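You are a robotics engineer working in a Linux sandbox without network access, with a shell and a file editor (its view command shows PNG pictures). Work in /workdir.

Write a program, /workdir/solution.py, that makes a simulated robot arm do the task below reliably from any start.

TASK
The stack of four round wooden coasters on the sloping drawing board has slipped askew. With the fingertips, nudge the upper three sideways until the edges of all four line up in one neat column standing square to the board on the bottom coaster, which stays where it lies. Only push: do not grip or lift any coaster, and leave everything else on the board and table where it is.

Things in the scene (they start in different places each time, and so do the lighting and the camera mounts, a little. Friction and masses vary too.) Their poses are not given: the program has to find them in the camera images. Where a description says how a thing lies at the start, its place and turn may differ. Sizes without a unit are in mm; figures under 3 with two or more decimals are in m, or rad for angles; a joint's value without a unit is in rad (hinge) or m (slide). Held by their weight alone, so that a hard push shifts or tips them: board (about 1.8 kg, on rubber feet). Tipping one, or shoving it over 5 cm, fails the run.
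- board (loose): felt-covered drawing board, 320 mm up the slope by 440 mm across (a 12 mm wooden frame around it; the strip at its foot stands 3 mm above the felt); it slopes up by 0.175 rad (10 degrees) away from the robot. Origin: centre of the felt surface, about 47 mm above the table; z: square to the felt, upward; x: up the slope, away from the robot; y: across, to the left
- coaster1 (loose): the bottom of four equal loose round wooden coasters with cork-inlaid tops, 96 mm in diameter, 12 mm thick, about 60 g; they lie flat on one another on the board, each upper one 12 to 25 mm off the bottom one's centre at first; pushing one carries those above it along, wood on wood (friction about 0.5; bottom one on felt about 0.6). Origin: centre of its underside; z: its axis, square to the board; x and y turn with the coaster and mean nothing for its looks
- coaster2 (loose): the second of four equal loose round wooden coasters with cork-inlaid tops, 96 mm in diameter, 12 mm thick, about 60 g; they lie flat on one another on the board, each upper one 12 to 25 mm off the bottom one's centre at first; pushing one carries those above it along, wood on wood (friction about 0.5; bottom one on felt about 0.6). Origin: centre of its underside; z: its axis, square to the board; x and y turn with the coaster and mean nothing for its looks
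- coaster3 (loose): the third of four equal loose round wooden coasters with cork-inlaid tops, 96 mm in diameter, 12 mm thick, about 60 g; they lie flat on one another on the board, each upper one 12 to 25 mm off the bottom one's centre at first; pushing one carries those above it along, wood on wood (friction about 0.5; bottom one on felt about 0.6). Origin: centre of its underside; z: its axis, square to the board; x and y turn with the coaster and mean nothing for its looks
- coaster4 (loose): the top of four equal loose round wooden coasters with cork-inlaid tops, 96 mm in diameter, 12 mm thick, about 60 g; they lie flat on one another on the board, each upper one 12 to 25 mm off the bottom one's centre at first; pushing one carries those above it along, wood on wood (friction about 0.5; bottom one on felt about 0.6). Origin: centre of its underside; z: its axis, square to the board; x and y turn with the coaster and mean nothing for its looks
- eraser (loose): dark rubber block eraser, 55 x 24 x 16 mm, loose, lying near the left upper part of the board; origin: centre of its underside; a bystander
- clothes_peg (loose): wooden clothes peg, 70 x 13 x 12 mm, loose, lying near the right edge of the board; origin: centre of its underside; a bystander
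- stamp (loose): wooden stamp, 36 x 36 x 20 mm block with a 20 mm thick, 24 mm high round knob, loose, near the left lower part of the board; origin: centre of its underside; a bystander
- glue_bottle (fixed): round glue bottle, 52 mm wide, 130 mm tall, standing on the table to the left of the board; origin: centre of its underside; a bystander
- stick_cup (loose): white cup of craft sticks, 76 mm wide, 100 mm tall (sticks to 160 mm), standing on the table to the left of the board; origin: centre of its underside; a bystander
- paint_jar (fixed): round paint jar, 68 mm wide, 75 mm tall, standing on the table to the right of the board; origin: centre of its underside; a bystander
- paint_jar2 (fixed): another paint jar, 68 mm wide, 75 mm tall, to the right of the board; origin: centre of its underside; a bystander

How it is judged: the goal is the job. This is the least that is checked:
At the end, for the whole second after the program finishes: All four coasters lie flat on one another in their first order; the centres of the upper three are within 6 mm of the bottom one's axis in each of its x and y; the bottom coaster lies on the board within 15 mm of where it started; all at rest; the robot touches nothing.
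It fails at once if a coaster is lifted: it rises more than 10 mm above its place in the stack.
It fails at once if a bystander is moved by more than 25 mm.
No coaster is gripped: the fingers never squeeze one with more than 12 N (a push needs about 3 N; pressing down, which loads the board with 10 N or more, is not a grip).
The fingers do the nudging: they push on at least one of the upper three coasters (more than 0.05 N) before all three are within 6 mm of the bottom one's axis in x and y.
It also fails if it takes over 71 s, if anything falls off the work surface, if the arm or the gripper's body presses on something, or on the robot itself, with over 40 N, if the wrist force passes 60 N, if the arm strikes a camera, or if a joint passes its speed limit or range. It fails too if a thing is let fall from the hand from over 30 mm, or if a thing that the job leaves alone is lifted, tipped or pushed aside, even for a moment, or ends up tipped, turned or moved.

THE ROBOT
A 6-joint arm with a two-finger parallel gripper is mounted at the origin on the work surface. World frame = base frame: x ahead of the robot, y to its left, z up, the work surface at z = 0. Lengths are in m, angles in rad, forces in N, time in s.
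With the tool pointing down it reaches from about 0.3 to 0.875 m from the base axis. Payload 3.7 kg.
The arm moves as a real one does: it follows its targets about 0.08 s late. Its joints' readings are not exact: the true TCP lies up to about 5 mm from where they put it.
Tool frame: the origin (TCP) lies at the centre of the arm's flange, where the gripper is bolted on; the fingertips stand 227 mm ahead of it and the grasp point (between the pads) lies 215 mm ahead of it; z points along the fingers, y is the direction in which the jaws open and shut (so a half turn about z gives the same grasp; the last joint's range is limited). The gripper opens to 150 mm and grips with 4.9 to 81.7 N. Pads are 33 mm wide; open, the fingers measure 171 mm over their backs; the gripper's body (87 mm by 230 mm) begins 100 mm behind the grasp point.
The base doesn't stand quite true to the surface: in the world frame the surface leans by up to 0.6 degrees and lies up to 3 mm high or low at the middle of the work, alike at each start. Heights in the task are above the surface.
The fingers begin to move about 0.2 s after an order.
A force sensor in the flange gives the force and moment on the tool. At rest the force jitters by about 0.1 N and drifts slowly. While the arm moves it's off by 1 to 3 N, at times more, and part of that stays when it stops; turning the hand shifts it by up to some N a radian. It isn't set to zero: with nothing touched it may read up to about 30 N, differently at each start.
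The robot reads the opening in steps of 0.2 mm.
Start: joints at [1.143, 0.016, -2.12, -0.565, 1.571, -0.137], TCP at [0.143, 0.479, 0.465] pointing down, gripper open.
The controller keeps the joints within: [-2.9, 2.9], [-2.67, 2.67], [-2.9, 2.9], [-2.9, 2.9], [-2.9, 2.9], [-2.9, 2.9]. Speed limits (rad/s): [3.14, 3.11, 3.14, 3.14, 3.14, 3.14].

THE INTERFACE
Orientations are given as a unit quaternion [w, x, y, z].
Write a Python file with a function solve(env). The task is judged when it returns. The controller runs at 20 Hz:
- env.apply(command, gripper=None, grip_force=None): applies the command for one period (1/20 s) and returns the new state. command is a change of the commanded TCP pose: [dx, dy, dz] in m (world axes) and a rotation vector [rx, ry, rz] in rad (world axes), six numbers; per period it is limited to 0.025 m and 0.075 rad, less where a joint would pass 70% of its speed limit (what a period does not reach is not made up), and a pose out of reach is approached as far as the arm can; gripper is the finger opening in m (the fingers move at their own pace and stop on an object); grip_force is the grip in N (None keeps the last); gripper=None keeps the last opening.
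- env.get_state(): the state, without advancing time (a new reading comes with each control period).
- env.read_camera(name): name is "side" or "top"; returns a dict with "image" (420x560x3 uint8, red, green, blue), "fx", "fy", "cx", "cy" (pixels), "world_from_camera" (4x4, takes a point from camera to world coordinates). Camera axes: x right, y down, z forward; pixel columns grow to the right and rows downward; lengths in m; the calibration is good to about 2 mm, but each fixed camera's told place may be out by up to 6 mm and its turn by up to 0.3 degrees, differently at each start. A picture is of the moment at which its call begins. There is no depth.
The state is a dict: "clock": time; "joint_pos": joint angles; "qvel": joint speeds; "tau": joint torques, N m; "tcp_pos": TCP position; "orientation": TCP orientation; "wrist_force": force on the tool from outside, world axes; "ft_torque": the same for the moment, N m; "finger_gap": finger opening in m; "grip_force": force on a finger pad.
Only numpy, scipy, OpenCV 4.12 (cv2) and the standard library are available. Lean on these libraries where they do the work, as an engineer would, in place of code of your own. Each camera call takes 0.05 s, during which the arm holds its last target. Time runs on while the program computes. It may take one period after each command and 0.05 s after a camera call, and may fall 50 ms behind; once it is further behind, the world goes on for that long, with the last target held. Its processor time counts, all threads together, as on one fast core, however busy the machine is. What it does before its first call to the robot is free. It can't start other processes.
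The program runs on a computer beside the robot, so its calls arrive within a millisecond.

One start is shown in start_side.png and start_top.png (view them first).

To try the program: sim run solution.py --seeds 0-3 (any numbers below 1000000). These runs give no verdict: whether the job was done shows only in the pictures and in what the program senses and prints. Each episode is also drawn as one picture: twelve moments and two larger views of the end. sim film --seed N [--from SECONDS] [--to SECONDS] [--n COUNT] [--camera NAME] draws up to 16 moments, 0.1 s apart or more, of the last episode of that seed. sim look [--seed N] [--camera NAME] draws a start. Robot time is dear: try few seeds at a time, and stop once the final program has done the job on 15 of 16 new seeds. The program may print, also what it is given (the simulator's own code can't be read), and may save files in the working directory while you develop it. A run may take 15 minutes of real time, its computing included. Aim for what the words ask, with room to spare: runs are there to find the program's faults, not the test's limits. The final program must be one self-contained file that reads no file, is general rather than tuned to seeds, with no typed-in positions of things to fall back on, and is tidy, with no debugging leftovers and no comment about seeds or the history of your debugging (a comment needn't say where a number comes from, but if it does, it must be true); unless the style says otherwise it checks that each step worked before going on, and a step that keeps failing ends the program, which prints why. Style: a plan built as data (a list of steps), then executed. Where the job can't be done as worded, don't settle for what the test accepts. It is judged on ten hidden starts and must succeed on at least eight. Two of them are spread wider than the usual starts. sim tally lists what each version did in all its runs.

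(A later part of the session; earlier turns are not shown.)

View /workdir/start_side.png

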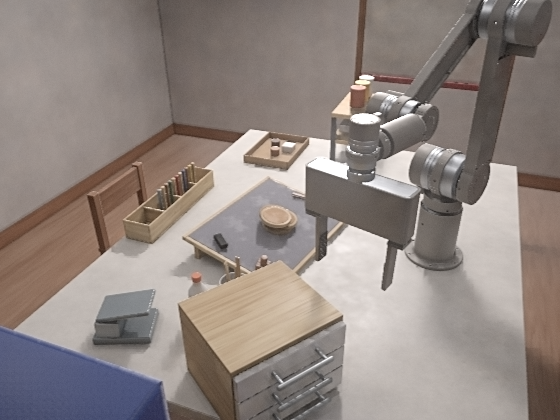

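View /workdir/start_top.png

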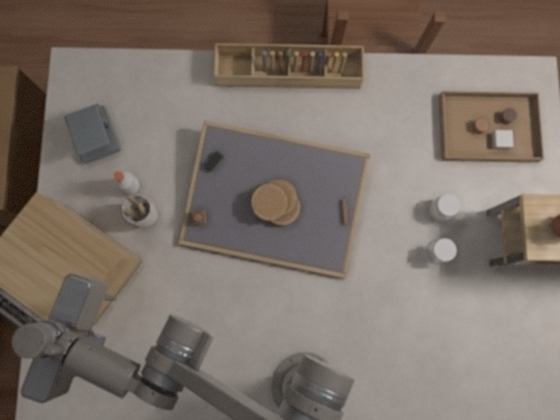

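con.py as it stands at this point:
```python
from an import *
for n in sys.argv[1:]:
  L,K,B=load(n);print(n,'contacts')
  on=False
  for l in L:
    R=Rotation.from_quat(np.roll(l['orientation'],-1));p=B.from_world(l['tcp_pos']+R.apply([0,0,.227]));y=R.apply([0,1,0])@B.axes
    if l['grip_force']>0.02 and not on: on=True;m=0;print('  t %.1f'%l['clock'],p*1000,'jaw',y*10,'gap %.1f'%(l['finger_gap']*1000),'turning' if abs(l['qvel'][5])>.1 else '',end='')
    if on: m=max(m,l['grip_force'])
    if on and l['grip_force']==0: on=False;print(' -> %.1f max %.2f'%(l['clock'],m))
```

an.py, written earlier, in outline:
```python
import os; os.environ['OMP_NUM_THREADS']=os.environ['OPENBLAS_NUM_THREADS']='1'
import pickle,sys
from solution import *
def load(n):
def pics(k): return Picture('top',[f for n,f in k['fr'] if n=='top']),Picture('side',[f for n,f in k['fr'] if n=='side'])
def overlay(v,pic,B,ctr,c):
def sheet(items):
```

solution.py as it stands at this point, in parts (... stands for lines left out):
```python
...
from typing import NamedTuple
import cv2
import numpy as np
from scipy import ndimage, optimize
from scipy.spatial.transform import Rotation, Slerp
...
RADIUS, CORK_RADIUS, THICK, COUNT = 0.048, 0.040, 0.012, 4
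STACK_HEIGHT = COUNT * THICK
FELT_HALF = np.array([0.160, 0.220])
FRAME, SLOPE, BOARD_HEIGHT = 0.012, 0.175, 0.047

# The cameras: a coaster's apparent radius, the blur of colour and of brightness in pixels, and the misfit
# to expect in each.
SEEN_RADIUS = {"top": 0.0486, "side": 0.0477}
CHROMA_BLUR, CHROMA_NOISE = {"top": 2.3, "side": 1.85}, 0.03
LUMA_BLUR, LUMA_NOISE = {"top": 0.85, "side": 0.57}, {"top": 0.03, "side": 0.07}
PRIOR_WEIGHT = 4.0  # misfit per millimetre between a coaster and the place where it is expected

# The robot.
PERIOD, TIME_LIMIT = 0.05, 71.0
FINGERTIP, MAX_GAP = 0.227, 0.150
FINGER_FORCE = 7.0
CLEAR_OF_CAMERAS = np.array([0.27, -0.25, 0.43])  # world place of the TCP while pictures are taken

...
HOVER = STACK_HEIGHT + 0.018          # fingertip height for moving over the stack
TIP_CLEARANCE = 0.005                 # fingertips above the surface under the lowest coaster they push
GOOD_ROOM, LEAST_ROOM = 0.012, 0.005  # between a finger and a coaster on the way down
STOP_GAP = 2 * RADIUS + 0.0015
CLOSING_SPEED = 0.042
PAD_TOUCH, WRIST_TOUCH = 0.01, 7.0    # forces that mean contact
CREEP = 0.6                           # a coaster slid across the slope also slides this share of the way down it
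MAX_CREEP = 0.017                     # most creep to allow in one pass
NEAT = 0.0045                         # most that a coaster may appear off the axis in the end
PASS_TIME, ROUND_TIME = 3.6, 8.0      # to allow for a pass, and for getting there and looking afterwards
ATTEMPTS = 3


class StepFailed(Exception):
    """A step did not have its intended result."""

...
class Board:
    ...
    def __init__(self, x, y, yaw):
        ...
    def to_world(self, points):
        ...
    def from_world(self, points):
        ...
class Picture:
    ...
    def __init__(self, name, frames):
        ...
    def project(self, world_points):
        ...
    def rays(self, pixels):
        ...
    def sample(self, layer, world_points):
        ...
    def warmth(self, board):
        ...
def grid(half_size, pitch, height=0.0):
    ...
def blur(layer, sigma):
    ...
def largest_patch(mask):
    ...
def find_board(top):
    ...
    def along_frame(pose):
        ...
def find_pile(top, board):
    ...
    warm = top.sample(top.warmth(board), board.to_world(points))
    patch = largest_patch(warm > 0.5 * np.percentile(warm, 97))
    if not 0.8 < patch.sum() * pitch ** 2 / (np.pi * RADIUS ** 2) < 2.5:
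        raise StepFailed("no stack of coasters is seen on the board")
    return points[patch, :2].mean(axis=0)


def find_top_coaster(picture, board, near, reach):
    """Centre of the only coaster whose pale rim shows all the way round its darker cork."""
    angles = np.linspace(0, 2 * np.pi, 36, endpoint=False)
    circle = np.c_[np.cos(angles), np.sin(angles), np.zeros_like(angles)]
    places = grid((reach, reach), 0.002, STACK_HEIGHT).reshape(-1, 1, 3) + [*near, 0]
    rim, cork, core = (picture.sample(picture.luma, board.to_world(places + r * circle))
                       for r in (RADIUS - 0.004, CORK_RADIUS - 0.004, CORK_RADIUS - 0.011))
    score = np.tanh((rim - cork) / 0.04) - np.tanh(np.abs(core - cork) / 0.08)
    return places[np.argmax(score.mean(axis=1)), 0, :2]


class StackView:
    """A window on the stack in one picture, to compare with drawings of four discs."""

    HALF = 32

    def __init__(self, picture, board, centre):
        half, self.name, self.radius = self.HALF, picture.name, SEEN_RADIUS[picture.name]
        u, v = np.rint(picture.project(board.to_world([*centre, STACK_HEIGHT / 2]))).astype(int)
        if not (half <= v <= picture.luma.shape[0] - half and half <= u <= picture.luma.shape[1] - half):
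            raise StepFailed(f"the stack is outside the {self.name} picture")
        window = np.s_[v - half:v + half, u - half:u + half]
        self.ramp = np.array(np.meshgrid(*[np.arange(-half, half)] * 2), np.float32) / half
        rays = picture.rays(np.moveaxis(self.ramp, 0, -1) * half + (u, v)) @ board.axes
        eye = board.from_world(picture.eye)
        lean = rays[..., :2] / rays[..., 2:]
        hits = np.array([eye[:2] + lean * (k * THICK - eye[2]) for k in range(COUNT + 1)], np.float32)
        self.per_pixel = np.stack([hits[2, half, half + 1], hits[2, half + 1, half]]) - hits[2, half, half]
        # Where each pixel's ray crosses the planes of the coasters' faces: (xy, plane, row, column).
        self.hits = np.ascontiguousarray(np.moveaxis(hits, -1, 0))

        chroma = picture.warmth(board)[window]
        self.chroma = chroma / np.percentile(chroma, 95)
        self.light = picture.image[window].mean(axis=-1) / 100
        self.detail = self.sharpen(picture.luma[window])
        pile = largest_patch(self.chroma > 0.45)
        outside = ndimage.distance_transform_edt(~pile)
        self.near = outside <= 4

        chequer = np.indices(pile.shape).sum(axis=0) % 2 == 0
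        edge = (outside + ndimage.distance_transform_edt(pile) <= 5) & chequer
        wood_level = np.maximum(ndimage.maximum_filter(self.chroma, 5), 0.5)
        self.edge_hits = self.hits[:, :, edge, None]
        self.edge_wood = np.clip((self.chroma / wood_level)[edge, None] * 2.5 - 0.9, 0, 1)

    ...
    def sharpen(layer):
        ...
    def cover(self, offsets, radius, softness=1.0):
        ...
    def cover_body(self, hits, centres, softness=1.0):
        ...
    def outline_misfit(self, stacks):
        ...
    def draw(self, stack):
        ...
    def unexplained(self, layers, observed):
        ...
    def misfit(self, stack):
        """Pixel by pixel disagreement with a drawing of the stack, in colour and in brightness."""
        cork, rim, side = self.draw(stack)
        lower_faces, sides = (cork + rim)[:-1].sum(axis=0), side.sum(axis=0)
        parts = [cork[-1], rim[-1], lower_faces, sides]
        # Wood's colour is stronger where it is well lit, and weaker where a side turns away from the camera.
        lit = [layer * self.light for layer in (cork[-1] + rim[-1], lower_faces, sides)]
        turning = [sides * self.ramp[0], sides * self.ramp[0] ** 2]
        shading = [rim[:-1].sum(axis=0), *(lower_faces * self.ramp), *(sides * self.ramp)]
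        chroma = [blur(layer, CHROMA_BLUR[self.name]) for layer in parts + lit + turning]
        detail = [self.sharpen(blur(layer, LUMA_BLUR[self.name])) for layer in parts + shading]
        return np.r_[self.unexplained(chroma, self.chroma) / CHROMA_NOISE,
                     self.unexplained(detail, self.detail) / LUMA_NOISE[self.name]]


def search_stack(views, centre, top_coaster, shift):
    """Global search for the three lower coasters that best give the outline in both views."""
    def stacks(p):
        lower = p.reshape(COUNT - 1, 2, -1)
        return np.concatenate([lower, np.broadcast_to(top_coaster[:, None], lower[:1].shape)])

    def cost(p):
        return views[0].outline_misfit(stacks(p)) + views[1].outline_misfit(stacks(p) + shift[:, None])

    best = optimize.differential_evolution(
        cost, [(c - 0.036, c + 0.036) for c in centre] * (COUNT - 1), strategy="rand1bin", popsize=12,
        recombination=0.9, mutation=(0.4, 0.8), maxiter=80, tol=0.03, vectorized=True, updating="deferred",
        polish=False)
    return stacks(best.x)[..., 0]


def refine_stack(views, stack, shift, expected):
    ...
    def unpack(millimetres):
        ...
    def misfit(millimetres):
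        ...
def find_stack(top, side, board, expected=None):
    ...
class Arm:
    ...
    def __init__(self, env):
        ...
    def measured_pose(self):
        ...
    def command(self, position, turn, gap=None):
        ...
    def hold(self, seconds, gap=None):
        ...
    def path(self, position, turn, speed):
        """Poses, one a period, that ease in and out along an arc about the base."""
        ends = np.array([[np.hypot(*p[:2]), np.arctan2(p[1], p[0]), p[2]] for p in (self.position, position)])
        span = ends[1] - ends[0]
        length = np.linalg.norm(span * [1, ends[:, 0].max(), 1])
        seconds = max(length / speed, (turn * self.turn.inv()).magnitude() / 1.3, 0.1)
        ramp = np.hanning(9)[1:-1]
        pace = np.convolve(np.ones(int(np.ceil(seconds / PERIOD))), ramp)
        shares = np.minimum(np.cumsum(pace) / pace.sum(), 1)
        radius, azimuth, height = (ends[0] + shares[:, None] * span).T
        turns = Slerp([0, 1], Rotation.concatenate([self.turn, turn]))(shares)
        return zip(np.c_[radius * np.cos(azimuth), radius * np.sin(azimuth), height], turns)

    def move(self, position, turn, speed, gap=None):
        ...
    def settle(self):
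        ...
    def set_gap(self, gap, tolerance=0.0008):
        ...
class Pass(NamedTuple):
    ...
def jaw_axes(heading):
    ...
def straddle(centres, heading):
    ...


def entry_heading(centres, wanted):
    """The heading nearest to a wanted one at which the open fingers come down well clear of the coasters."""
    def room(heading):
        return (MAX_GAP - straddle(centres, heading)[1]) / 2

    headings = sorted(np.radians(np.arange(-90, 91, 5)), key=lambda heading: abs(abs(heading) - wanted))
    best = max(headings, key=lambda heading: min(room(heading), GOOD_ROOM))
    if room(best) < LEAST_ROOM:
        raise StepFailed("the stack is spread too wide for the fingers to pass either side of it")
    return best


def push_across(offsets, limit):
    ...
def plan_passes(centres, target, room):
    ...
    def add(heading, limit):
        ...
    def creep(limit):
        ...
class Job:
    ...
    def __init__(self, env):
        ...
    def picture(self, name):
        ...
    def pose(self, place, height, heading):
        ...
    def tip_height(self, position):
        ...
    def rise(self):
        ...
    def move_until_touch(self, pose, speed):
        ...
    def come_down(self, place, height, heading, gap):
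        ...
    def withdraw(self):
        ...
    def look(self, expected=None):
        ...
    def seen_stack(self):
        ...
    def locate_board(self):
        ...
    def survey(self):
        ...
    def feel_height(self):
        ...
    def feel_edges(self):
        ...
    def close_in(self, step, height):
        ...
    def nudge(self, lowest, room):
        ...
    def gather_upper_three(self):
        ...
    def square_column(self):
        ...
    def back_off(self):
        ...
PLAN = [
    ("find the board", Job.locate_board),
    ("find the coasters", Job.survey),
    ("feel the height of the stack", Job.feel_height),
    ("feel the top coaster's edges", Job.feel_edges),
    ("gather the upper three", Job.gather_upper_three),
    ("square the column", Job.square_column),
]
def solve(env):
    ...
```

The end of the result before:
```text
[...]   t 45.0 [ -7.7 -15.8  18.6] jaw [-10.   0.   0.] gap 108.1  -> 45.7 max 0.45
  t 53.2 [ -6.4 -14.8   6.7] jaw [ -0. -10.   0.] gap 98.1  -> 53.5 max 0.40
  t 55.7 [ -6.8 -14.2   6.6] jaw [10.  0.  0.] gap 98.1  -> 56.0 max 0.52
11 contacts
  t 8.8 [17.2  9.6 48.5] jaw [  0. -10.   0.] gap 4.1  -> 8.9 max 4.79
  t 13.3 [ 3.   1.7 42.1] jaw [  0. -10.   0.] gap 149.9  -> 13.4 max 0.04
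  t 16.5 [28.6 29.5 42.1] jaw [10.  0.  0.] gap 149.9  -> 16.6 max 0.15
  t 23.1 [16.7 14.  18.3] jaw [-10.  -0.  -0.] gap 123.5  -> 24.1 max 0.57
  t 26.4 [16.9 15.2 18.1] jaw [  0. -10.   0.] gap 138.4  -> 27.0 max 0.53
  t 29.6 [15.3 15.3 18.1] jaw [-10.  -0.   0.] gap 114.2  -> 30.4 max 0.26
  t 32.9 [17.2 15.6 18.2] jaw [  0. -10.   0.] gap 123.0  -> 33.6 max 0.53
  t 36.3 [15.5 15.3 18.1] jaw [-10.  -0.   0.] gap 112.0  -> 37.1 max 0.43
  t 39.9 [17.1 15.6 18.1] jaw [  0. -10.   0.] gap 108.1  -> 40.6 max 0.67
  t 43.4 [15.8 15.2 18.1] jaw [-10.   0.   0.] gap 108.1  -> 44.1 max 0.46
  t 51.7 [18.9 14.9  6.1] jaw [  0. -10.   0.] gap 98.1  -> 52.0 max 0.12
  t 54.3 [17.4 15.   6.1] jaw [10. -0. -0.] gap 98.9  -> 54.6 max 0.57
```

```bash
cd /workdir; sed -i 's/np.arange(-90, 91, 5)/np.arange(90, -91, -5)/; s/^MAX_CREEP = 0.017/MAX_CREEP = 0.019/; s/= 3.6, 8.0  /= 3.4, 7.5  /; s|magnitude() / 1.3,|magnitude() / 1.4,|' solution.py; cat solution.py wrap.py > dev.py; sim run dev.py --seeds 10-15; python3 con.py 12 13 14 15 16 17 | grep -E "turning|contacts"; python3 -c "
from an import *
it=[]
for n in range(12,18):
  L,K,B=load(n);it.append((K[-1],B))
sheet(it)"
```

View /workdir/pics/z.png

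```text
seed 10: ran (53.04 s, 3.49 s of it while the program computed)
  peaks (forces smoothed over 0.04 s; joint_speed as a share of its limit): {'wrist_N': 5.9, 'joint_speed': 0.45}
  printed:
    t=2.9->4.8 bottom [  0.6 -26.4] rel [-18.3   8.7 -16.6  -8.2   5.2 -19.2] top [  5.8 -45.6] corr [0. 0. 0.]
      entry 90 [(90, 150, 98), (0, 150, 110), (90, 150, 98), (0, 150, 98), (90, 150, 98)]
    t=37.6->38.5 bottom [ -1.8 -22.3] rel [ 2.5 -5.7  2.4 -5.8  0.5 -3.7] top [ -1.2 -26. ] corr [-2.4  2.7  0.5]
      entry 90 [(90, 120, 98), (0, 120, 98), (90, 119, 98)]
    t=50.4->51.7 bottom [ -1.9 -21.5] rel [-0.9  1.1 -0.2 -0.3  0.6 -2.1] top [ -1.2 -23.6] corr [-0.5  2.3  0.5]
    Done: the upper coasters appear [1.4 0.4 2.2] mm off the bottom one's axis
    log 14 fits [0.25, 0.25, 0.25, 0.14, 0.15, 0.13, 0.13]
seed 11: ran (52.49 s, 2.94 s of it while the program computed)
  peaks (forces smoothed over 0.04 s; joint_speed as a share of its limit): {'wrist_N': 5.05, 'joint_speed': 0.43}
  printed:
    t=3.0->4.8 bottom [-13.1  30.6] rel [-13.5 -18.1   7.5 -13.9   9.3  10.2] top [-3.8 40.8] corr [0. 0. 0.]
      entry 90 [(90, 150, 98), (0, 150, 114), (90, 150, 98), (0, 150, 98), (90, 150, 98)]
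    t=37.4->38.1 bottom [-14.   30.8] rel [-1.4 -3.2 -0.9 -2.8 -2.1  0.4] top [-16.2  31.2] corr [1.4 2.7 0.1]
      entry 90 [(90, 118, 98), (0, 118, 98), (90, 118, 98)]
    t=50.3->51.2 bottom [-14.   30.7] rel [-0.  -3.8 -0.4  0.1 -0.4  0.2] top [-14.4  30.9] corr [4.4 2.1 0.1]
    Done: the upper coasters appear [3.8 0.5 0.5] mm off the bottom one's axis
    log 15 fits [0.23, 0.23, 0.23, 0.19, 0.18, 0.18, 0.2]
seed 12: ran (42.7 s, 2.4 s of it while the program computed)
  peaks (forces smoothed over 0.04 s; joint_speed as a share of its limit): {'wrist_N': 6.34, 'joint_speed': 0.43}
  printed:
    t=2.9->4.6 bottom [  0.9 -27.7] rel [ -4.    9.9 -15.8 -10.5  20.7   9.8] top [ 21.5 -17.8] corr [0. 0. 0.]
      entry 75 [(90, 150, 98), (0, 150, 108), (90, 150, 98), (0, 150, 98), (90, 150, 98)]
    t=38.9->39.9 bottom [ -7.4 -19.1] rel [-1.3 -5.8  1.7 -9.  51.8 49.2] top [44.4 30.1] corr [-12.7  -0.5   1.5]
    Could not gather the upper three (attempt 1): the upper three coasters did not come together
      entry 65 [(90, 150, 98), (0, 150, 152), (90, 150, 98), (0, 150, 114), (90, 150, 98), (0, 150, 98), (90, 150, 98)]
    Could not gather the upper three (attempt 2): there is no time left for another round of nudging
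      entry 65 [(90, 150, 98), (0, 150, 152), (90, 150, 98), (0, 150, 114), (90, 150, 98), (0, 150, 98), (90, 150, 98)]
    Could not gather the upper three (attempt 3): there is no time left for another round of nudging
    Stopped: could not gather the upper three.
    log 12 fits [0.56, 0.51, 0.62, 0.63, 0.62]
seed 13: ran (54.6 s, 3.05 s of it while the program computed)
  peaks (forces smoothed over 0.04 s; joint_speed as a share of its limit): {'wrist_N': 6.67, 'joint_speed': 0.43}
  printed:
    t=2.9->4.8 bottom [-15.9  31.1] rel [-22.2 -12.1   8.4 -16.   14.4   9.8] top [-1.5 40.9] corr [0. 0. 0.]
      entry 65 [(90, 150, 98), (0, 150, 112), (90, 150, 98), (0, 150, 98), (90, 150, 98)]
    t=39.1->39.8 bottom [-17.1  31.1] rel [-0.   3.2 -1.3 -2.3 -1.  -0. ] top [-18.1  31. ] corr [-9.5 -2.5  2.4]
      entry 90 [(90, 120, 98), (0, 120, 98), (90, 121, 98)]
    t=52.3->53.2 bottom [-15.8  31.2] rel [-1.6  0.  -1.5 -0.7 -1.5  0.7] top [-17.3  31.8] corr [-7.2 -2.4  2.4]
    Done: the upper coasters appear [1.6 1.6 1.6] mm off the bottom one's axis
    log 13 fits [0.19, 0.19, 0.19, 0.17, 0.16, 0.15, 0.15]
seed 14: ran (62.68 s, 3.82 s of it while the program computed)
  peaks (forces smoothed over 0.04 s; joint_speed as a share of its limit): {'wrist_N': 6.79, 'joint_speed': 0.45}
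  printed:
    t=2.9->5.5 bottom [  1.9 -13.5] rel [  5.2  33.4 -14.2  24.5  -4.3  -0.6] top [ -2.3 -14.1] corr [0. 0. 0.]
      entry 90 [(90, 150, 98), (0, 150, 128), (90, 150, 98), (0, 150, 112), (90, 150, 98), (0, 150, 98), (90, 150, 98)]
    t=43.9->44.6 bottom [6.  1.5] rel [ -2.2  -2.7  -3.1  -2.4  -5.2 -15.7] top [  0.8 -14.2] corr [-1.1 -3.   0.6]
    Could not gather the upper three (attempt 1): the upper three coasters did not come together
      entry 90 [(90, 150, 98), (0, 150, 98), (90, 150, 98)]
    t=59.3->60.4 bottom [ 6.3 -4.2] rel [-1.8 24.  -0.7  6.3 -1.3  5.5] top [5.  1.3] corr [-1.1 -3.   0.6]
    Could not gather the upper three (attempt 2): the upper three coasters did not come together
      entry 90 [(90, 150, 98), (0, 150, 112), (90, 150, 98), (0, 150, 98), (90, 150, 98)]
    Could not gather the upper three (attempt 3): there is no time left for another round of nudging
    Stopped: could not gather the upper three.
    log 16 fits [0.37, 0.37, 0.37, 0.58, 0.29, 0.2, 0.2]
seed 15: ran (51.5 s, 4.1 s of it while the program computed)
  peaks (forces smoothed over 0.04 s; joint_speed as a share of its limit): {'wrist_N': 7.86, 'joint_speed': 0.44}
  printed:
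    t=2.9->5.9 bottom [ 21.5 -32.8] rel [-26.3  15.1  -1.2  18.2 -33.8  19. ] top [-12.3 -13.8] corr [0. 0. 0.]
      entry -65 [(-90, 150, 98), (0, 150, 98), (-90, 150, 98)]
    t=34.8->35.7 bottom [  3.4 -25.9] rel [17.2 -6.9 17.5 -6.7 17.3 -6.9] top [ 20.7 -32.8] corr [-1.8 -3.1  1.2]
      entry 90 [(90, 133, 98), (0, 121, 98), (90, 118, 98)]
    t=49.4->50.2 bottom [  4.3 -26.4] rel [-2.2 -0.2 -1.2  1.1 -1.2 -0.6] top [  3.1 -27. ] corr [-1.1 -3.1  1.2]
    Done: the upper coasters appear [2.2 1.6 1.4] mm off the bottom one's axis
    log 17 fits [0.26, 0.26, 0.26, 0.22, 0.21, 0.2, 0.21]
seed 10 drawn, picture: /workdir/pics/film_26_10.png
seed 11 drawn, picture: /workdir/pics/film_26_11.png
seed 12 drawn, picture: /workdir/pics/film_26_12.png
seed 13 drawn, picture: /workdir/pics/film_26_13.png
seed 14 drawn, picture: /workdir/pics/film_26_14.png
seed 15 drawn, picture: /workdir/pics/film_26_15.png
6 run
12 contacts
13 contacts
14 contacts
15 contacts
16 contacts
17 contacts
```

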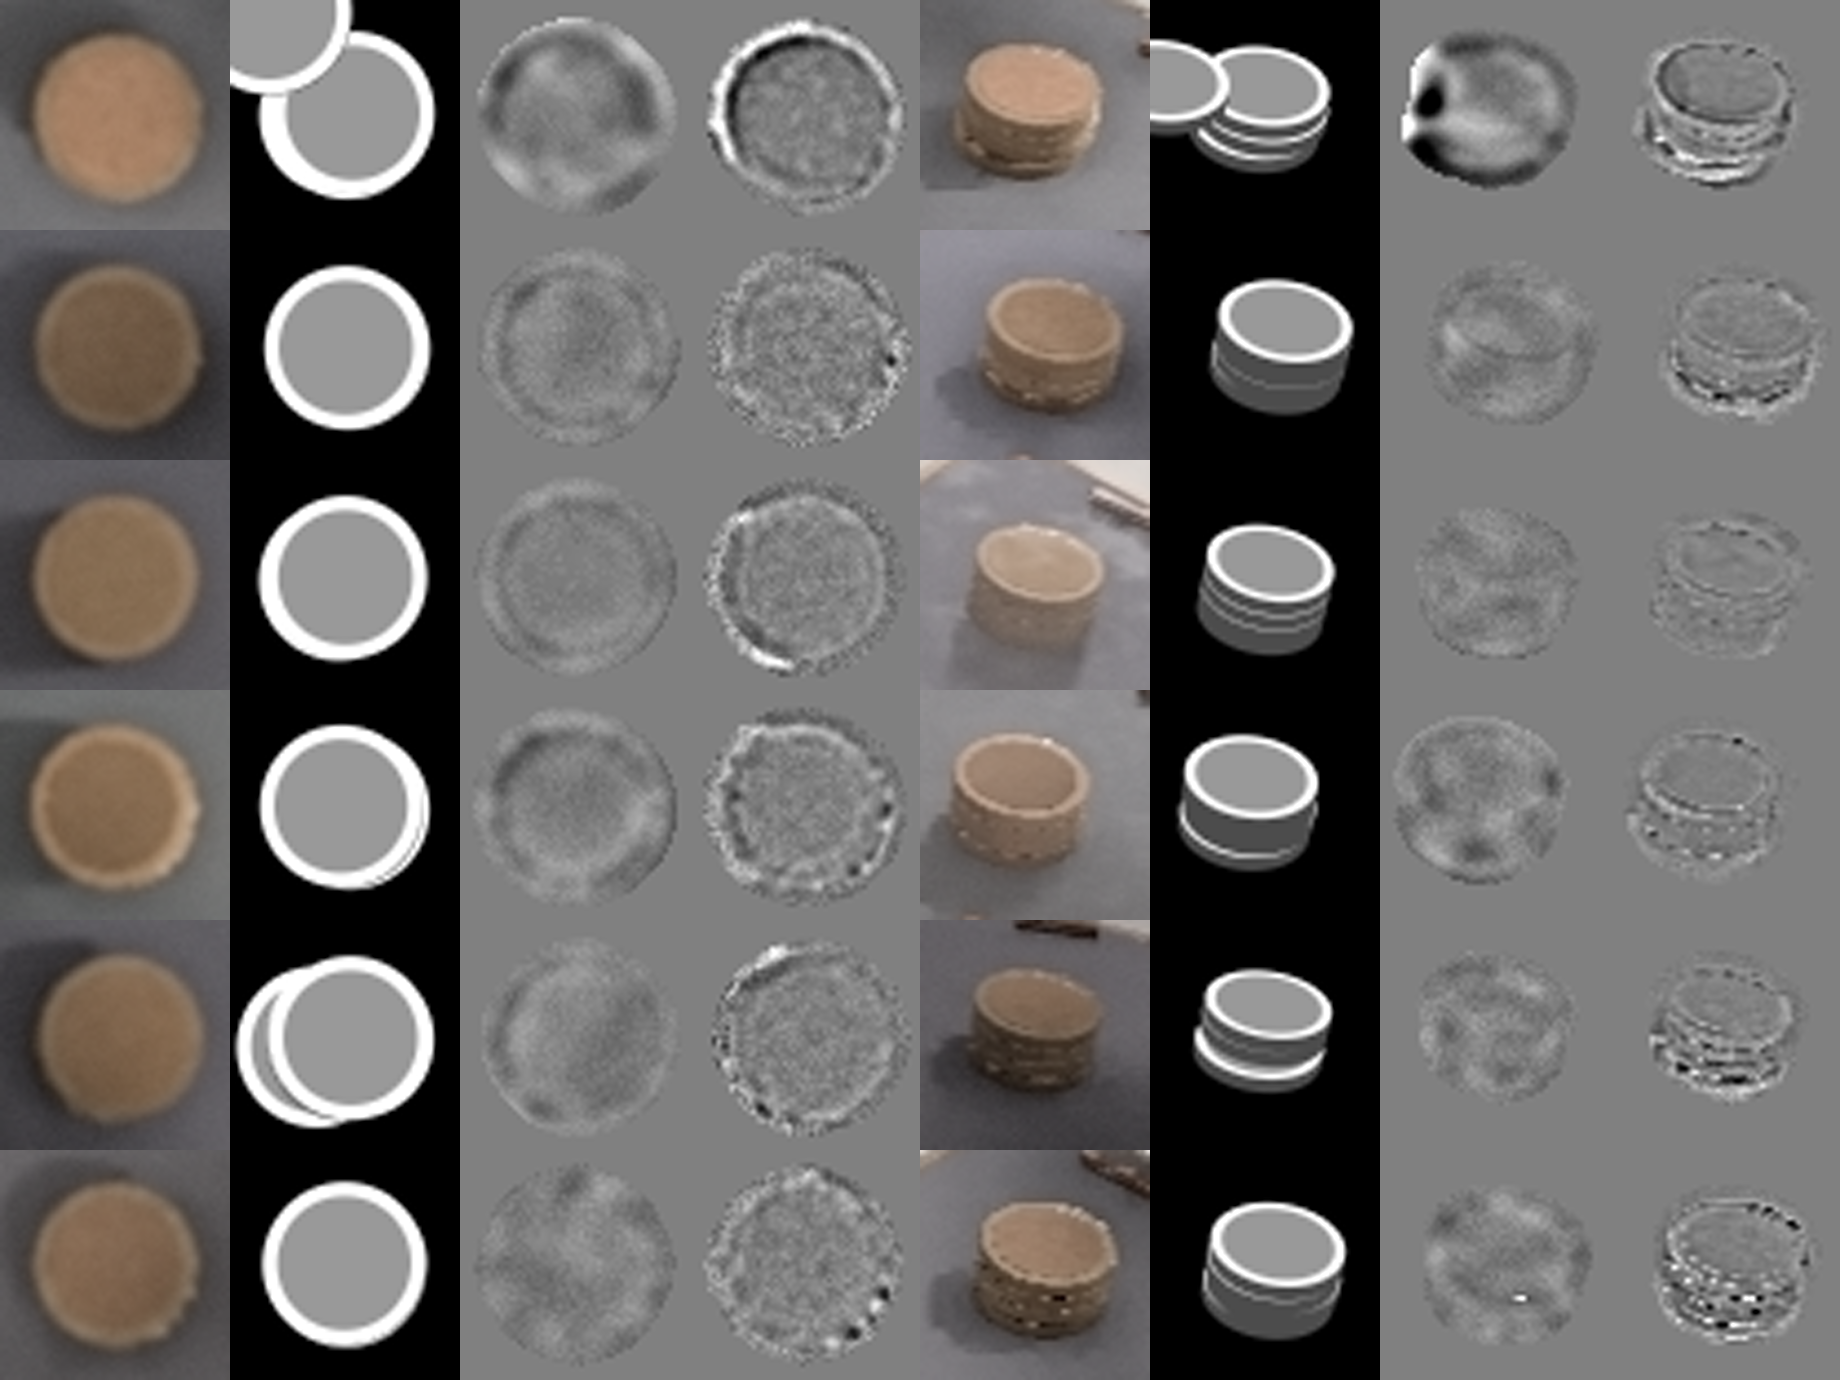

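```bash
cd /workdir; (cat solution.py wrap.py; cat <<'E'
PLAN=PLAN[:2]; ATTEMPTS=1
import os
def solve(env):
    try: _solve(Spy(env))
    finally: pickle.dump((LOG,LOOKS),open('data/rf%d.pkl'%(abs(LOOKS[0]['board'][0][1])*1e7),'wb'))
E
) > dev.py; sim run dev.py --seeds 20-39 | grep -E "bottom|Could"; ls data; python3 -c "
from an import *
it=[]
for n in (12,14,15,16,17):
  L,K,B=load(n);it.append((K[0],B))
L,K,B=load(16);it.append((K[1],B))
sheet(it)"
```

View /workdir/pics/z.png

```text
    t=2.9->4.8 bottom [ -1.9 -31.6] rel [-19.9   4.8   1.8 -12.1  12.8  12.4] top [ 10.9 -19.2] corr [0. 0. 0.]
    t=3.0->4.5 bottom [ 5.8 30.7] rel [-13.7 -12.7  -0.5 -15.6   8.5  20.6] top [14.3 51.3] corr [0. 0. 0.]
    t=2.9->4.7 bottom [-0.6 28.3] rel [-11.2  15.9 -15.   -2.3  15.6  -4.3] top [14.9 24. ] corr [0. 0. 0.]
    t=3.0->4.7 bottom [ 5.7 23.5] rel [ -4.4 -16.9  17.7   7.3   7.2  16.2] top [12.9 39.7] corr [0. 0. 0.]
    t=2.9->4.8 bottom [1.7 4.1] rel [-11.  -14.9  -1.5 -16.3  15.8  14.8] top [17.5 18.9] corr [0. 0. 0.]
    t=2.9->4.7 bottom [-19.9 -29.4] rel [  3.4  23.3 -17.3   0.3  -3.3  -8.2] top [-23.2 -37.5] corr [0. 0. 0.]
    t=2.9->4.9 bottom [13.6  1.6] rel [-16.6  -9.8   8.2 -16.1  13.4  11.3] top [27.1 13. ] corr [0. 0. 0.]
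    t=2.9->5.0 bottom [22.6  5.5] rel [-0.2 -2.  -7.  30.4  9.8  1.7] top [32.4  7.2] corr [0. 0. 0.]
    t=2.9->4.5 bottom [-19.1 -12.6] rel [-17.3   0.4 -10.5  -9.8  18.9  -6.2] top [ -0.2 -18.8] corr [0. 0. 0.]
    t=2.9->5.2 bottom [ -8.4 -45. ] rel [ -1.1  -1.6  15.2  17.4 -17.3  19. ] top [-25.7 -26. ] corr [0. 0. 0.]
    t=2.9->4.7 bottom [12.1 22.7] rel [-11.   -9.4   1.3 -15.1  14.7   8.2] top [26.8 30.9] corr [0. 0. 0.]
    t=2.9->5.0 bottom [  6.5 -32.1] rel [-13.8 -16.5  10.7 -11.    3.5  18.5] top [ 10.  -13.6] corr [0. 0. 0.]
    t=2.9->4.9 bottom [11.4 32.7] rel [  5.6  16.8 -20.4  12.3  -5.2 -19.4] top [ 6.2 13.3] corr [0. 0. 0.]
    t=2.9->5.3 bottom [ -3.2 -14.1] rel [ 20.2   8.4  -7.3  17.7  -4.  -11.2] top [ -7.2 -25.3] corr [0. 0. 0.]
    t=2.9->5.0 bottom [-2. 21.] rel [-19.    3.1 -12.4  -8.7  16.4  -1. ] top [14.4 19.9] corr [0. 0. 0.]
    t=2.9->4.5 bottom [-15.9 -36.4] rel [-20.5   6.  -17.9  -4.8  16.1 -12.1] top [  0.3 -48.5] corr [0. 0. 0.]
    t=2.9->4.7 bottom [ 5.9 -1.5] rel [ -3.4  19.8 -15.5  -9.2  14.9 -11.5] top [ 20.8 -13. ] corr [0. 0. 0.]
    t=2.9->4.4 bottom [-9.3 -2.9] rel [-15.6   1.9  12.9 -11.6  20.5   1.8] top [11.2 -1.1] corr [0. 0. 0.]
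    t=2.9->4.7 bottom [ 17.5 -32.6] rel [ 16.4   0.4   5.2  19.1 -18.1  -0.9] top [ -0.6 -33.5] corr [0. 0. 0.]
    Could not find the coasters (attempt 1): the pictures do not show four coasters lying on one another
g0.pkl
g1.pkl
g2.pkl
g3.pkl
g4.pkl
g5.pkl
g6.pkl
g7.pkl
r0.pkl
r1.pkl
r10.pkl
r11.pkl
r12.pkl
r13.pkl
r14.pkl
r15.pkl
r16.pkl
r17.pkl
r2.pkl
r3.pkl
r4.pkl
r5.pkl
r6.pkl
r7.pkl
r8.pkl
r9.pkl
rf1392357.pkl
rf206802.pkl
rf207373.pkl
rf256371.pkl
rf316862.pkl
rf322225.pkl
rf398598.pkl
rf450606.pkl
rf535049.pkl
rf665509.pkl
rf683311.pkl
rf700681.pkl
rf703515.pkl
rf737942.pkl
rf76308.pkl
rf771858.pkl
rf777482.pkl
rf79954.pkl
rf912391.pkl
rf992191.pkl
```

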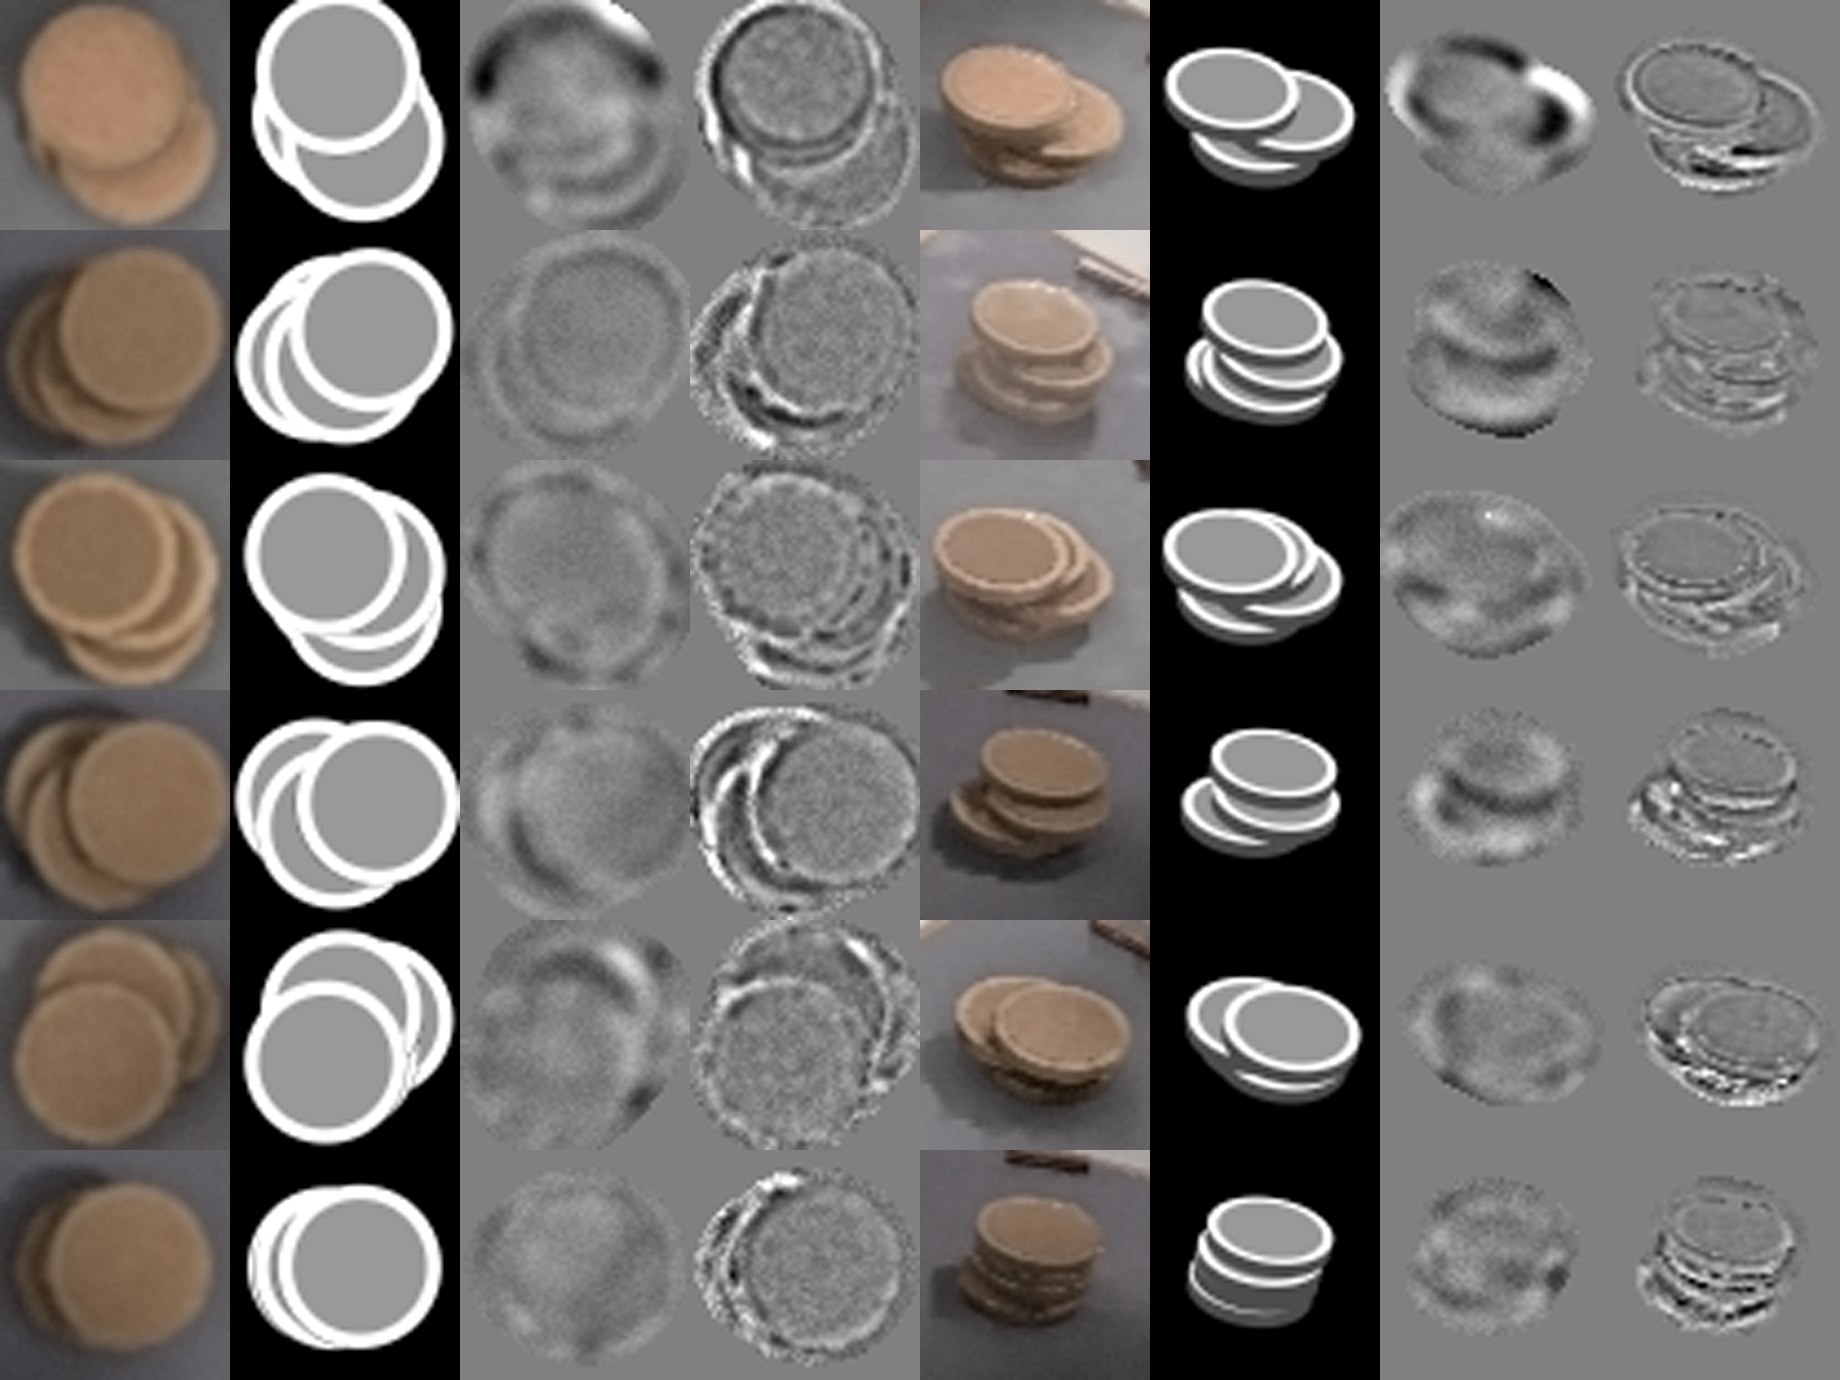

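```bash
cd /workdir; cp solution.py v3.py; python3 - <<'E'
s=open('solution.py').read()
def rep(a,b):
    global s
    assert s.count(a)==1,a
    s=s.replace(a,b)
a=s.index('def find_top_coaster');b=s.index('class StackView')
s=s[:a]+'''def find_top_coaster(top, board, near):
    """Centre of the only coaster that shows an unbroken cork face with an edge all the way round it."""
    slope = np.hypot(*np.gradient(blur(top.luma, 0.6)))
    angles = np.linspace(0, 2 * np.pi, 36, endpoint=False)
    circle = np.c_[np.cos(angles), np.sin(angles), np.zeros_like(angles)]
    places = grid((0.036, 0.036), 0.002, STACK_HEIGHT).reshape(-1, 1, 3) + [*near, 0]

    def ring(layer, radius):
        return top.sample(layer, board.to_world(places + radius * circle))

    warm = top.warmth(board)
    on_wood = np.clip(ring(warm, RADIUS - 0.005) / np.median(ring(warm, 0.01)) / 0.6, 0, 1)
    edge = np.tanh(ring(slope, RADIUS + 0.001) / 0.025)
    broken = np.mean([np.tanh(ring(slope, r) / 0.025) for r in (0.018, 0.026, 0.033)], axis=0)
    return places[np.argmax((3 * on_wood + edge - 2 * broken).mean(axis=1)), 0, :2]


'''+s[b:]
rep('''        self.light = picture.image[window].mean(axis=-1) / 100
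''','')
rep('''        self.near = outside <= 4
''','''        self.near = outside <= 4
        self.felt = (outside > 2) & (outside <= 8) & (self.chroma < 0.2)
        light = picture.image[window].mean(axis=-1)
        self.shade = np.clip(light / np.median(light[pile]), 0.3, 1.4) - 1
''')
a=s.index("        lower_faces, sides = (cork");b=s.index("def search_stack")
s=s[:a]+'''        top_face, lower_faces, sides = cork[-1] + rim[-1], (cork + rim)[:-1].sum(axis=0), side.sum(axis=0)

        # Wood's colour is stronger where it is well lit, and weaker where a side turns away from the camera.
        lit = 1 + SHADE_GAIN * self.shade
        colours = [cork.sum(axis=0) * lit, (rim.sum(axis=0) + sides) * lit, top_face * self.shade]
        if self.name == "side":
            colours += [sides, sides * self.shade, sides * self.ramp[0], sides * self.ramp[0] ** 2]
        chroma = [blur(layer, CHROMA_BLUR[self.name]) for layer in colours]

        tones = [cork[-1], rim[-1], rim[:-1].sum(axis=0), lower_faces, sides,
                 *(lower_faces * self.ramp), *(sides * self.ramp)]
        detail = [self.sharpen(blur(layer, LUMA_BLUR[self.name])) for layer in tones]
        return np.r_[self.unexplained(chroma, self.chroma) / CHROMA_NOISE,
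                     self.unexplained(detail, self.detail) / LUMA_NOISE[self.name],
                     (top_face + lower_faces + sides)[self.felt] * STRAY_WEIGHT]


'''+s[b:]
a=s.index("def search_stack");b=s.index("# ------",a)
s=s[:a]+'''def as_skewed(stacks):
    """Prior for the start: by how much each upper coaster is outside the range of offsets it starts in."""
    offsets = np.linalg.norm(stacks[1:] - stacks[0], axis=1)
    return SKEW_WEIGHT * (offsets - np.clip(offsets, *START_SKEW))


def as_expected(expected):
    """Prior after nudging: how far each coaster is from where it should be."""
    return lambda stacks: (stacks - expected[..., None]).reshape(2 * COUNT, -1)


def search_stack(views, centre, top_coaster, prior):
    """Global search for the stack, and the side camera's shift, that best give the outline in both views."""
    def cost(p):
        stacks, shifts = p[:-2].reshape(COUNT, 2, -1), p[-2:].reshape(2, -1)
        outline = views[0].outline_misfit(stacks) + views[1].outline_misfit(stacks + shifts)
        return outline + SEARCH_PRIOR * np.abs(prior(stacks)).sum(axis=0)

    middle = np.r_[np.tile(centre, COUNT - 1), top_coaster, 0, 0]
    reach = np.r_[[0.034] * (2 * COUNT - 2), 0.004, 0.004, 0.018, 0.034]
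    return optimize.differential_evolution(
        cost, optimize.Bounds(middle - reach, middle + reach), strategy="rand1bin", popsize=7, recombination=0.9,
        mutation=(0.3, 0.7), maxiter=110, tol=0.03, vectorized=True, updating="deferred", polish=False).x


def refine_stack(views, guess, prior):
    """Fit the four centres and the shift by which the side camera disagrees with the top one."""
    def misfit(millimetres):
        stack, shift = millimetres[:-2].reshape(COUNT, 2) / 1000, millimetres[-2:] / 1000
        return np.r_[views[0].misfit(stack), views[1].misfit(stack + shift),
                     REFINE_PRIOR * prior(stack[..., None]).ravel()]

    fit = optimize.least_squares(misfit, guess * 1000, lambda p: optimize.approx_fprime(p, misfit, 0.2),
                                 loss="soft_l1", max_nfev=12, ftol=1e-3, x_scale=5.0)
    return fit.cost / len(fit.fun), fit.x[:-2].reshape(COUNT, 2) / 1000


def find_stack(top, side, board, prior, searches):
    """The four coasters' centres, bottom first, as the top camera places them."""
    centre = find_pile(top, board)
    views = StackView(top, board, centre), StackView(side, board, centre)
    top_coaster = find_top_coaster(top, board, centre)
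    fits = [refine_stack(views, search_stack(views, centre, top_coaster, prior), prior) for _ in range(searches)]
    misfit, stack = min(fits, key=lambda fit: fit[0])
    if misfit > 0.8:
        raise StepFailed("the pictures do not show four coasters lying on one another")
    return stack


'''+s[b:]
rep("PRIOR_WEIGHT = 4.0  # misfit per millimetre between a coaster and the place where it is expected\n","""SHADE_GAIN = 0.7
STRAY_WEIGHT = 10.0
SKEW_WEIGHT = 5.0
SEARCH_PRIOR, REFINE_PRIOR = 60.0, 4000.0
START_SKEW = (0.012, 0.025)
""")
open('solution.py','w').write(s)
E
cat > ev.py <<'E'
from an import *
import solution as S, multiprocessing as mp, glob, time
KN={10:(-7.6,-6.9),11:(17.5,9.5),14:(-1.8,-22.3),15:(-14,30.8),13:(-17,31),16:(6,1.5),17:(3.4,-25.9),7:(12.5,28.8),9:(-8.5,25.5),2:(-16.5,-5),3:(4.8,-10),4:(4.9,15),5:(-16.8,-9.7),12:(-7,-21)}
FIRST=[(n,0) for n in KN]+[(f[6:-4],0) for f in sorted(glob.glob('data/rf*'))]
LATER=[(n,1) for n in range(10,18)]+[(n,2) for n in(10,11,13,14,15,16,17)]+[(n,3) for n in(0,2,3,4,5,7,9)]
def one(a):
    n,i=a;L,K,B=load(n);t,s=pics(K[i]);t0=time.time();c=find_pile(t,B);V=StackView(t,B,c),StackView(s,B,c);tc=find_top_coaster(t,B,c)
    pr=as_skewed if i==0 else as_expected(np.tile(K[i]['exp'][0],(4,1)))
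    F=[]
    for _ in range(3):
        g=search_stack(V,c,tc,pr);F.append((*refine_stack(V,g,pr),g))
    F.sort(key=lambda f:f[0]);st=F[0][1]
    o=f"{str(n):9}{i} {time.time()-t0:.1f}s "+' '.join('%.3f'%f[0] for f in F)+f" topdet {np.linalg.norm(tc-st[-1])*1000:.1f} sh {F[0][2][-2:]*1000} bot {st[0]*1000} off {np.linalg.norm(st[1:]-st[0],axis=1)*1000} spread {max(np.abs(f[1]-st).max() for f in F)*1000:.1f}"
    if i==0 and n in KN:o+=f" ERR {st[0]*1000-KN[n]}"
    return o,st
if __name__=='__main__':
    for a in sys.argv[1:]: exec('S.'+a)
    R=mp.Pool(4).map(one,FIRST+LATER)
    for o,_ in R:print(o)
    pickle.dump({k:r[1] for k,r in zip(FIRST+LATER,R)},open('data/ev.pk','wb'))
E
python3 ev.py
```

```text
10       0 8.1s 0.209 0.209 0.209 topdet 2.4 sh [ -0.5 -12.9] bot [-9.  -8.7] off [19.6 22.7 20.8] spread 0.2 ERR [-1.4 -1.8]
11       0 8.1s 0.155 0.155 0.262 topdet 0.9 sh [ 4.3 -3.5] bot [17.2 10.4] off [21.3 23.8 20.7] spread 35.0 ERR [-0.3  0.9]
14       0 7.9s 0.308 0.308 0.308 topdet 2.4 sh [-5.1 13.3] bot [  0.3 -27. ] off [19.9 18.6 19.3] spread 0.1 ERR [ 2.1 -4.7]
15       0 6.1s 0.220 0.220 0.220 topdet 0.8 sh [14.1  2.4] bot [-14.4  30.8] off [21.6 16.6 15.3] spread 0.0 ERR [-0.4 -0. ]
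13       0 8.6s 0.177 0.177 0.177 topdet 1.1 sh [-6.2 -7.2] bot [-16.1  31.1] off [25.  18.6 17.8] spread 0.0 ERR [0.9 0.1]
16       0 7.2s 0.331 0.331 0.332 topdet 1.4 sh [  5.8 -11.3] bot [ 4.4 -4.8] off [24.8 23.1 12. ] spread 0.2 ERR [-1.6 -6.3]
17       0 6.9s 0.201 0.201 0.201 topdet 0.3 sh [-4.8 -2.7] bot [  4.2 -24.7] off [19.1 20.  20.1] spread 0.0 ERR [0.8 1.2]
7        0 6.0s 0.225 0.225 0.225 topdet 2.1 sh [-11.7   3.1] bot [13.3 27.2] off [21.5 16.9 12. ] spread 0.4 ERR [ 0.8 -1.6]
9        0 8.0s 0.272 0.272 0.272 topdet 0.7 sh [5.5 0.8] bot [-8.3 25.1] off [20.5 16.9 13.3] spread 0.5 ERR [ 0.2 -0.4]
2        0 8.1s 0.267 0.267 0.267 topdet 0.8 sh [ 2.5 -8.5] bot [-16.   -4.8] off [21.7 17.  19.4] spread 0.1 ERR [0.5 0.2]
3        0 7.3s 0.248 0.248 0.248 topdet 1.2 sh [ 1.5 11.4] bot [  4.7 -10.8] off [18.2 17.8 16.4] spread 0.3 ERR [-0.1 -0.8]
4        0 6.2s 0.269 0.270 0.270 topdet 1.7 sh [0.2 6.3] bot [ 4.9 15.2] off [16.8 17.7 12. ] spread 0.3 ERR [0.  0.2]
5        0 7.5s 0.174 0.174 0.330 topdet 1.6 sh [1.8 0.1] bot [-16.5  -9.3] off [18.2 19.1 16. ] spread 16.6 ERR [0.3 0.4]
12       0 7.5s 0.120 0.120 0.120 topdet 1.1 sh [ 7.4 -1.9] bot [ -5.4 -19.8] off [21.8 16.  19. ] spread 0.0 ERR [1.6 1.2]
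f1392357 0 7.0s 0.301 0.301 0.301 topdet 2.1 sh [ 4.2 -8.8] bot [ 9.9 30.4] off [20.8 24.1 16.2] spread 0.3
f206802  0 6.1s 0.329 0.329 0.329 topdet 1.7 sh [ 3.3 -5.2] bot [ 6.  -1.8] off [20.  18.8 18.5] spread 0.6
f207373  0 5.1s 0.192 0.192 0.192 topdet 1.6 sh [13.2 -3.9] bot [12.1 22.7] off [14.8 15.4 16.5] spread 0.0
f256371  0 5.4s 0.274 0.274 0.274 topdet 2.1 sh [-2.1  5.3] bot [-1.7 31. ] off [16.1 15.7 18. ] spread 0.1
f316862  0 3.7s 0.245 0.245 0.245 topdet 1.2 sh [ 1.6 -1.2] bot [-19.5 -26. ] off [20.6 18.9 12. ] spread 0.2
f322225  0 5.6s 0.221 0.221 0.221 topdet 1.5 sh [-6.5 -2.5] bot [ 17.6 -33.2] off [16.4 19.8 17.9] spread 0.2
f398598  0 5.7s 0.199 0.199 0.199 topdet 2.3 sh [-8.3 -9.4] bot [  6.4 -32.7] off [21.3 15.1 19.1] spread 0.1
f450606  0 6.2s 0.282 0.282 0.282 topdet 0.5 sh [-12.8  -5.6] bot [ 5.5 30.6] off [19.1 15.8 22.7] spread 0.1
f535049  0 6.4s 0.197 0.197 0.197 topdet 1.2 sh [ 3.1 -1.8] bot [ 4.3 17.7] off [18.  16.  20.7] spread 0.3
f665509  0 6.5s 0.260 0.260 0.260 topdet 1.4 sh [-3.9  0.2] bot [-3.1 21.8] off [17.8 15.9 17.6] spread 0.1
f683311  0 4.7s 0.245 0.245 0.362 topdet 1.7 sh [-5.8  6.6] bot [-14.  -38.3] off [24.  20.9 17.8] spread 9.7
f700681  0 6.2s 0.345 0.345 0.346 topdet 1.4 sh [-7.2  4. ] bot [ -0.1 -15.5] off [19.8 21.5 11.9] spread 0.5
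f703515  0 6.2s 0.197 0.197 0.197 topdet 0.9 sh [10.8  1.8] bot [12.8  1.3] off [18.4 18.2 18.6] spread 0.4
f737942  0 6.0s 0.266 0.266 0.266 topdet 1.9 sh [ 1.2 -4.5] bot [-17.6 -13.2] off [18.8 15.7 18.5] spread 0.3
f76308   0 4.5s 0.200 0.200 0.200 topdet 1.9 sh [-2.2  7.9] bot [ 6.5 23.5] off [17.7 18.6 17.7] spread 0.1
f771858  0 4.5s 0.235 0.235 0.235 topdet 1.3 sh [  9.4 -18.9] bot [2.4 3.4] off [19.4 16.1 22. ] spread 0.1
f777482  0 5.2s 0.245 0.245 0.245 topdet 2.6 sh [ 3.9 -7.4] bot [-10.5  -2. ] off [14.8 19.  21.6] spread 0.2
f79954   0 6.6s 0.173 0.173 0.173 topdet 1.7 sh [-11.9   3.3] bot [19.3 16.7] off [13.8 17.4 19.4] spread 0.2
f912391  0 5.5s 0.284 0.284 0.284 topdet 1.4 sh [ 8.7 -2. ] bot [ -2.4 -31.5] off [20.1 12.9 18.3] spread 0.0
f992191  0 5.9s 0.237 0.237 0.244 topdet 2.5 sh [-8.4  9.3] bot [-13.2 -36.2] off [12.  22.4 16. ] spread 21.1
10       1 6.2s 0.111 0.112 0.112 topdet 0.1 sh [ -0.4 -12.4] bot [-7.9 -7.1] off [0.9 0.9 0.4] spread 1.2
11       1 6.2s 0.141 0.142 0.143 topdet 0.7 sh [ 4.5 -3.1] bot [19.3  8.9] off [2.9 3.4 2.9] spread 1.7
12       1 5.0s 0.160 0.160 0.160 topdet 3.2 sh [ 5.9 -1.3] bot [ -5.4 -19.9] off [6.7 7.9 5.7] spread 0.2
13       1 6.2s 0.127 0.127 0.127 topdet 1.6 sh [-6.4 -7.7] bot [-17.3  31.1] off [1.4 2.1 0.8] spread 0.1
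14       1 6.5s 0.118 0.123 0.123 topdet 2.2 sh [-4.3 12.3] bot [  0.4 -26.5] off [0.2 1.3 1.1] spread 2.1
15       1 6.9s 0.154 0.154 0.155 topdet 1.0 sh [14.9  1.8] bot [-13.9  30.1] off [1.8 1.4 2.5] spread 0.6
16       1 5.5s 0.189 0.189 0.189 topdet 3.6 sh [  5.3 -12.8] bot [6.  1.9] off [15.7 18.7 17.1] spread 0.1
17       1 4.5s 0.187 0.187 0.187 topdet 2.5 sh [-2.4 -3.5] bot [  3.7 -25.3] off [18.2 19.6 18.9] spread 0.1
10       2 6.8s 0.115 0.116 0.116 topdet 0.4 sh [ -0.5 -12.3] bot [-7.6 -6.8] off [1.  1.4 0.1] spread 2.2
11       2 4.8s 0.145 0.145 0.145 topdet 0.7 sh [ 4.7 -2.3] bot [18.6  7.6] off [1.8 1.9 2.5] spread 0.3
13       2 6.1s 0.121 0.121 0.121 topdet 2.1 sh [-6.3 -7.9] bot [-16.3  30.1] off [1.8 1.5 1.8] spread 0.1
14       2 6.1s 0.104 0.105 0.106 topdet 2.5 sh [-4.6 12.3] bot [ -1.1 -22.5] off [0.3 0.3 1.2] spread 1.8
15       2 4.2s 0.155 0.160 0.160 topdet 0.9 sh [14.2  2.2] bot [-13.9  30.6] off [1.5 1.9 0.7] spread 2.3
16       2 4.0s 0.160 0.160 0.161 topdet 3.0 sh [ 5.3 -8.4] bot [6.3 1.5] off [1.2 0.4 1.5] spread 1.5
17       2 3.8s 0.156 0.157 0.157 topdet 1.8 sh [-3.8 -3. ] bot [  3.5 -26. ] off [1.3 1.5 1. ] spread 1.0
0        3 6.2s 0.150 0.150 0.150 topdet 2.0 sh [-12.   3.] bot [20.6 25.2] off [1.9 1.4 2.3] spread 0.5
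2        3 6.4s 0.172 0.172 0.174 topdet 0.2 sh [ 2.9 -7.5] bot [-16.5  -5.7] off [1.3 3.  1.8] spread 1.9
3        3 4.2s 0.136 0.136 0.136 topdet 1.7 sh [ 0.2 11. ] bot [  6.9 -12.1] off [1.7 0.4 2.3] spread 0.1
4        3 4.1s 0.139 0.139 0.139 topdet 1.6 sh [0.2 6. ] bot [ 4.6 13.5] off [1.5 1.6 3.8] spread 1.2
5        3 3.8s 0.116 0.118 0.118 topdet 1.8 sh [ 1.7 -0.3] bot [-16.9 -12.5] off [0.5 0.8 0.9] spread 1.4
7        3 3.9s 0.151 0.151 0.152 topdet 1.2 sh [-11.3   1.3] bot [14.  28.9] off [2.6 0.4 2. ] spread 0.8
9        3 3.9s 0.152 0.153 0.153 topdet 0.9 sh [4.8 0.9] bot [-7.5 25.7] off [2.  0.8 2.1] spread 1.4
```

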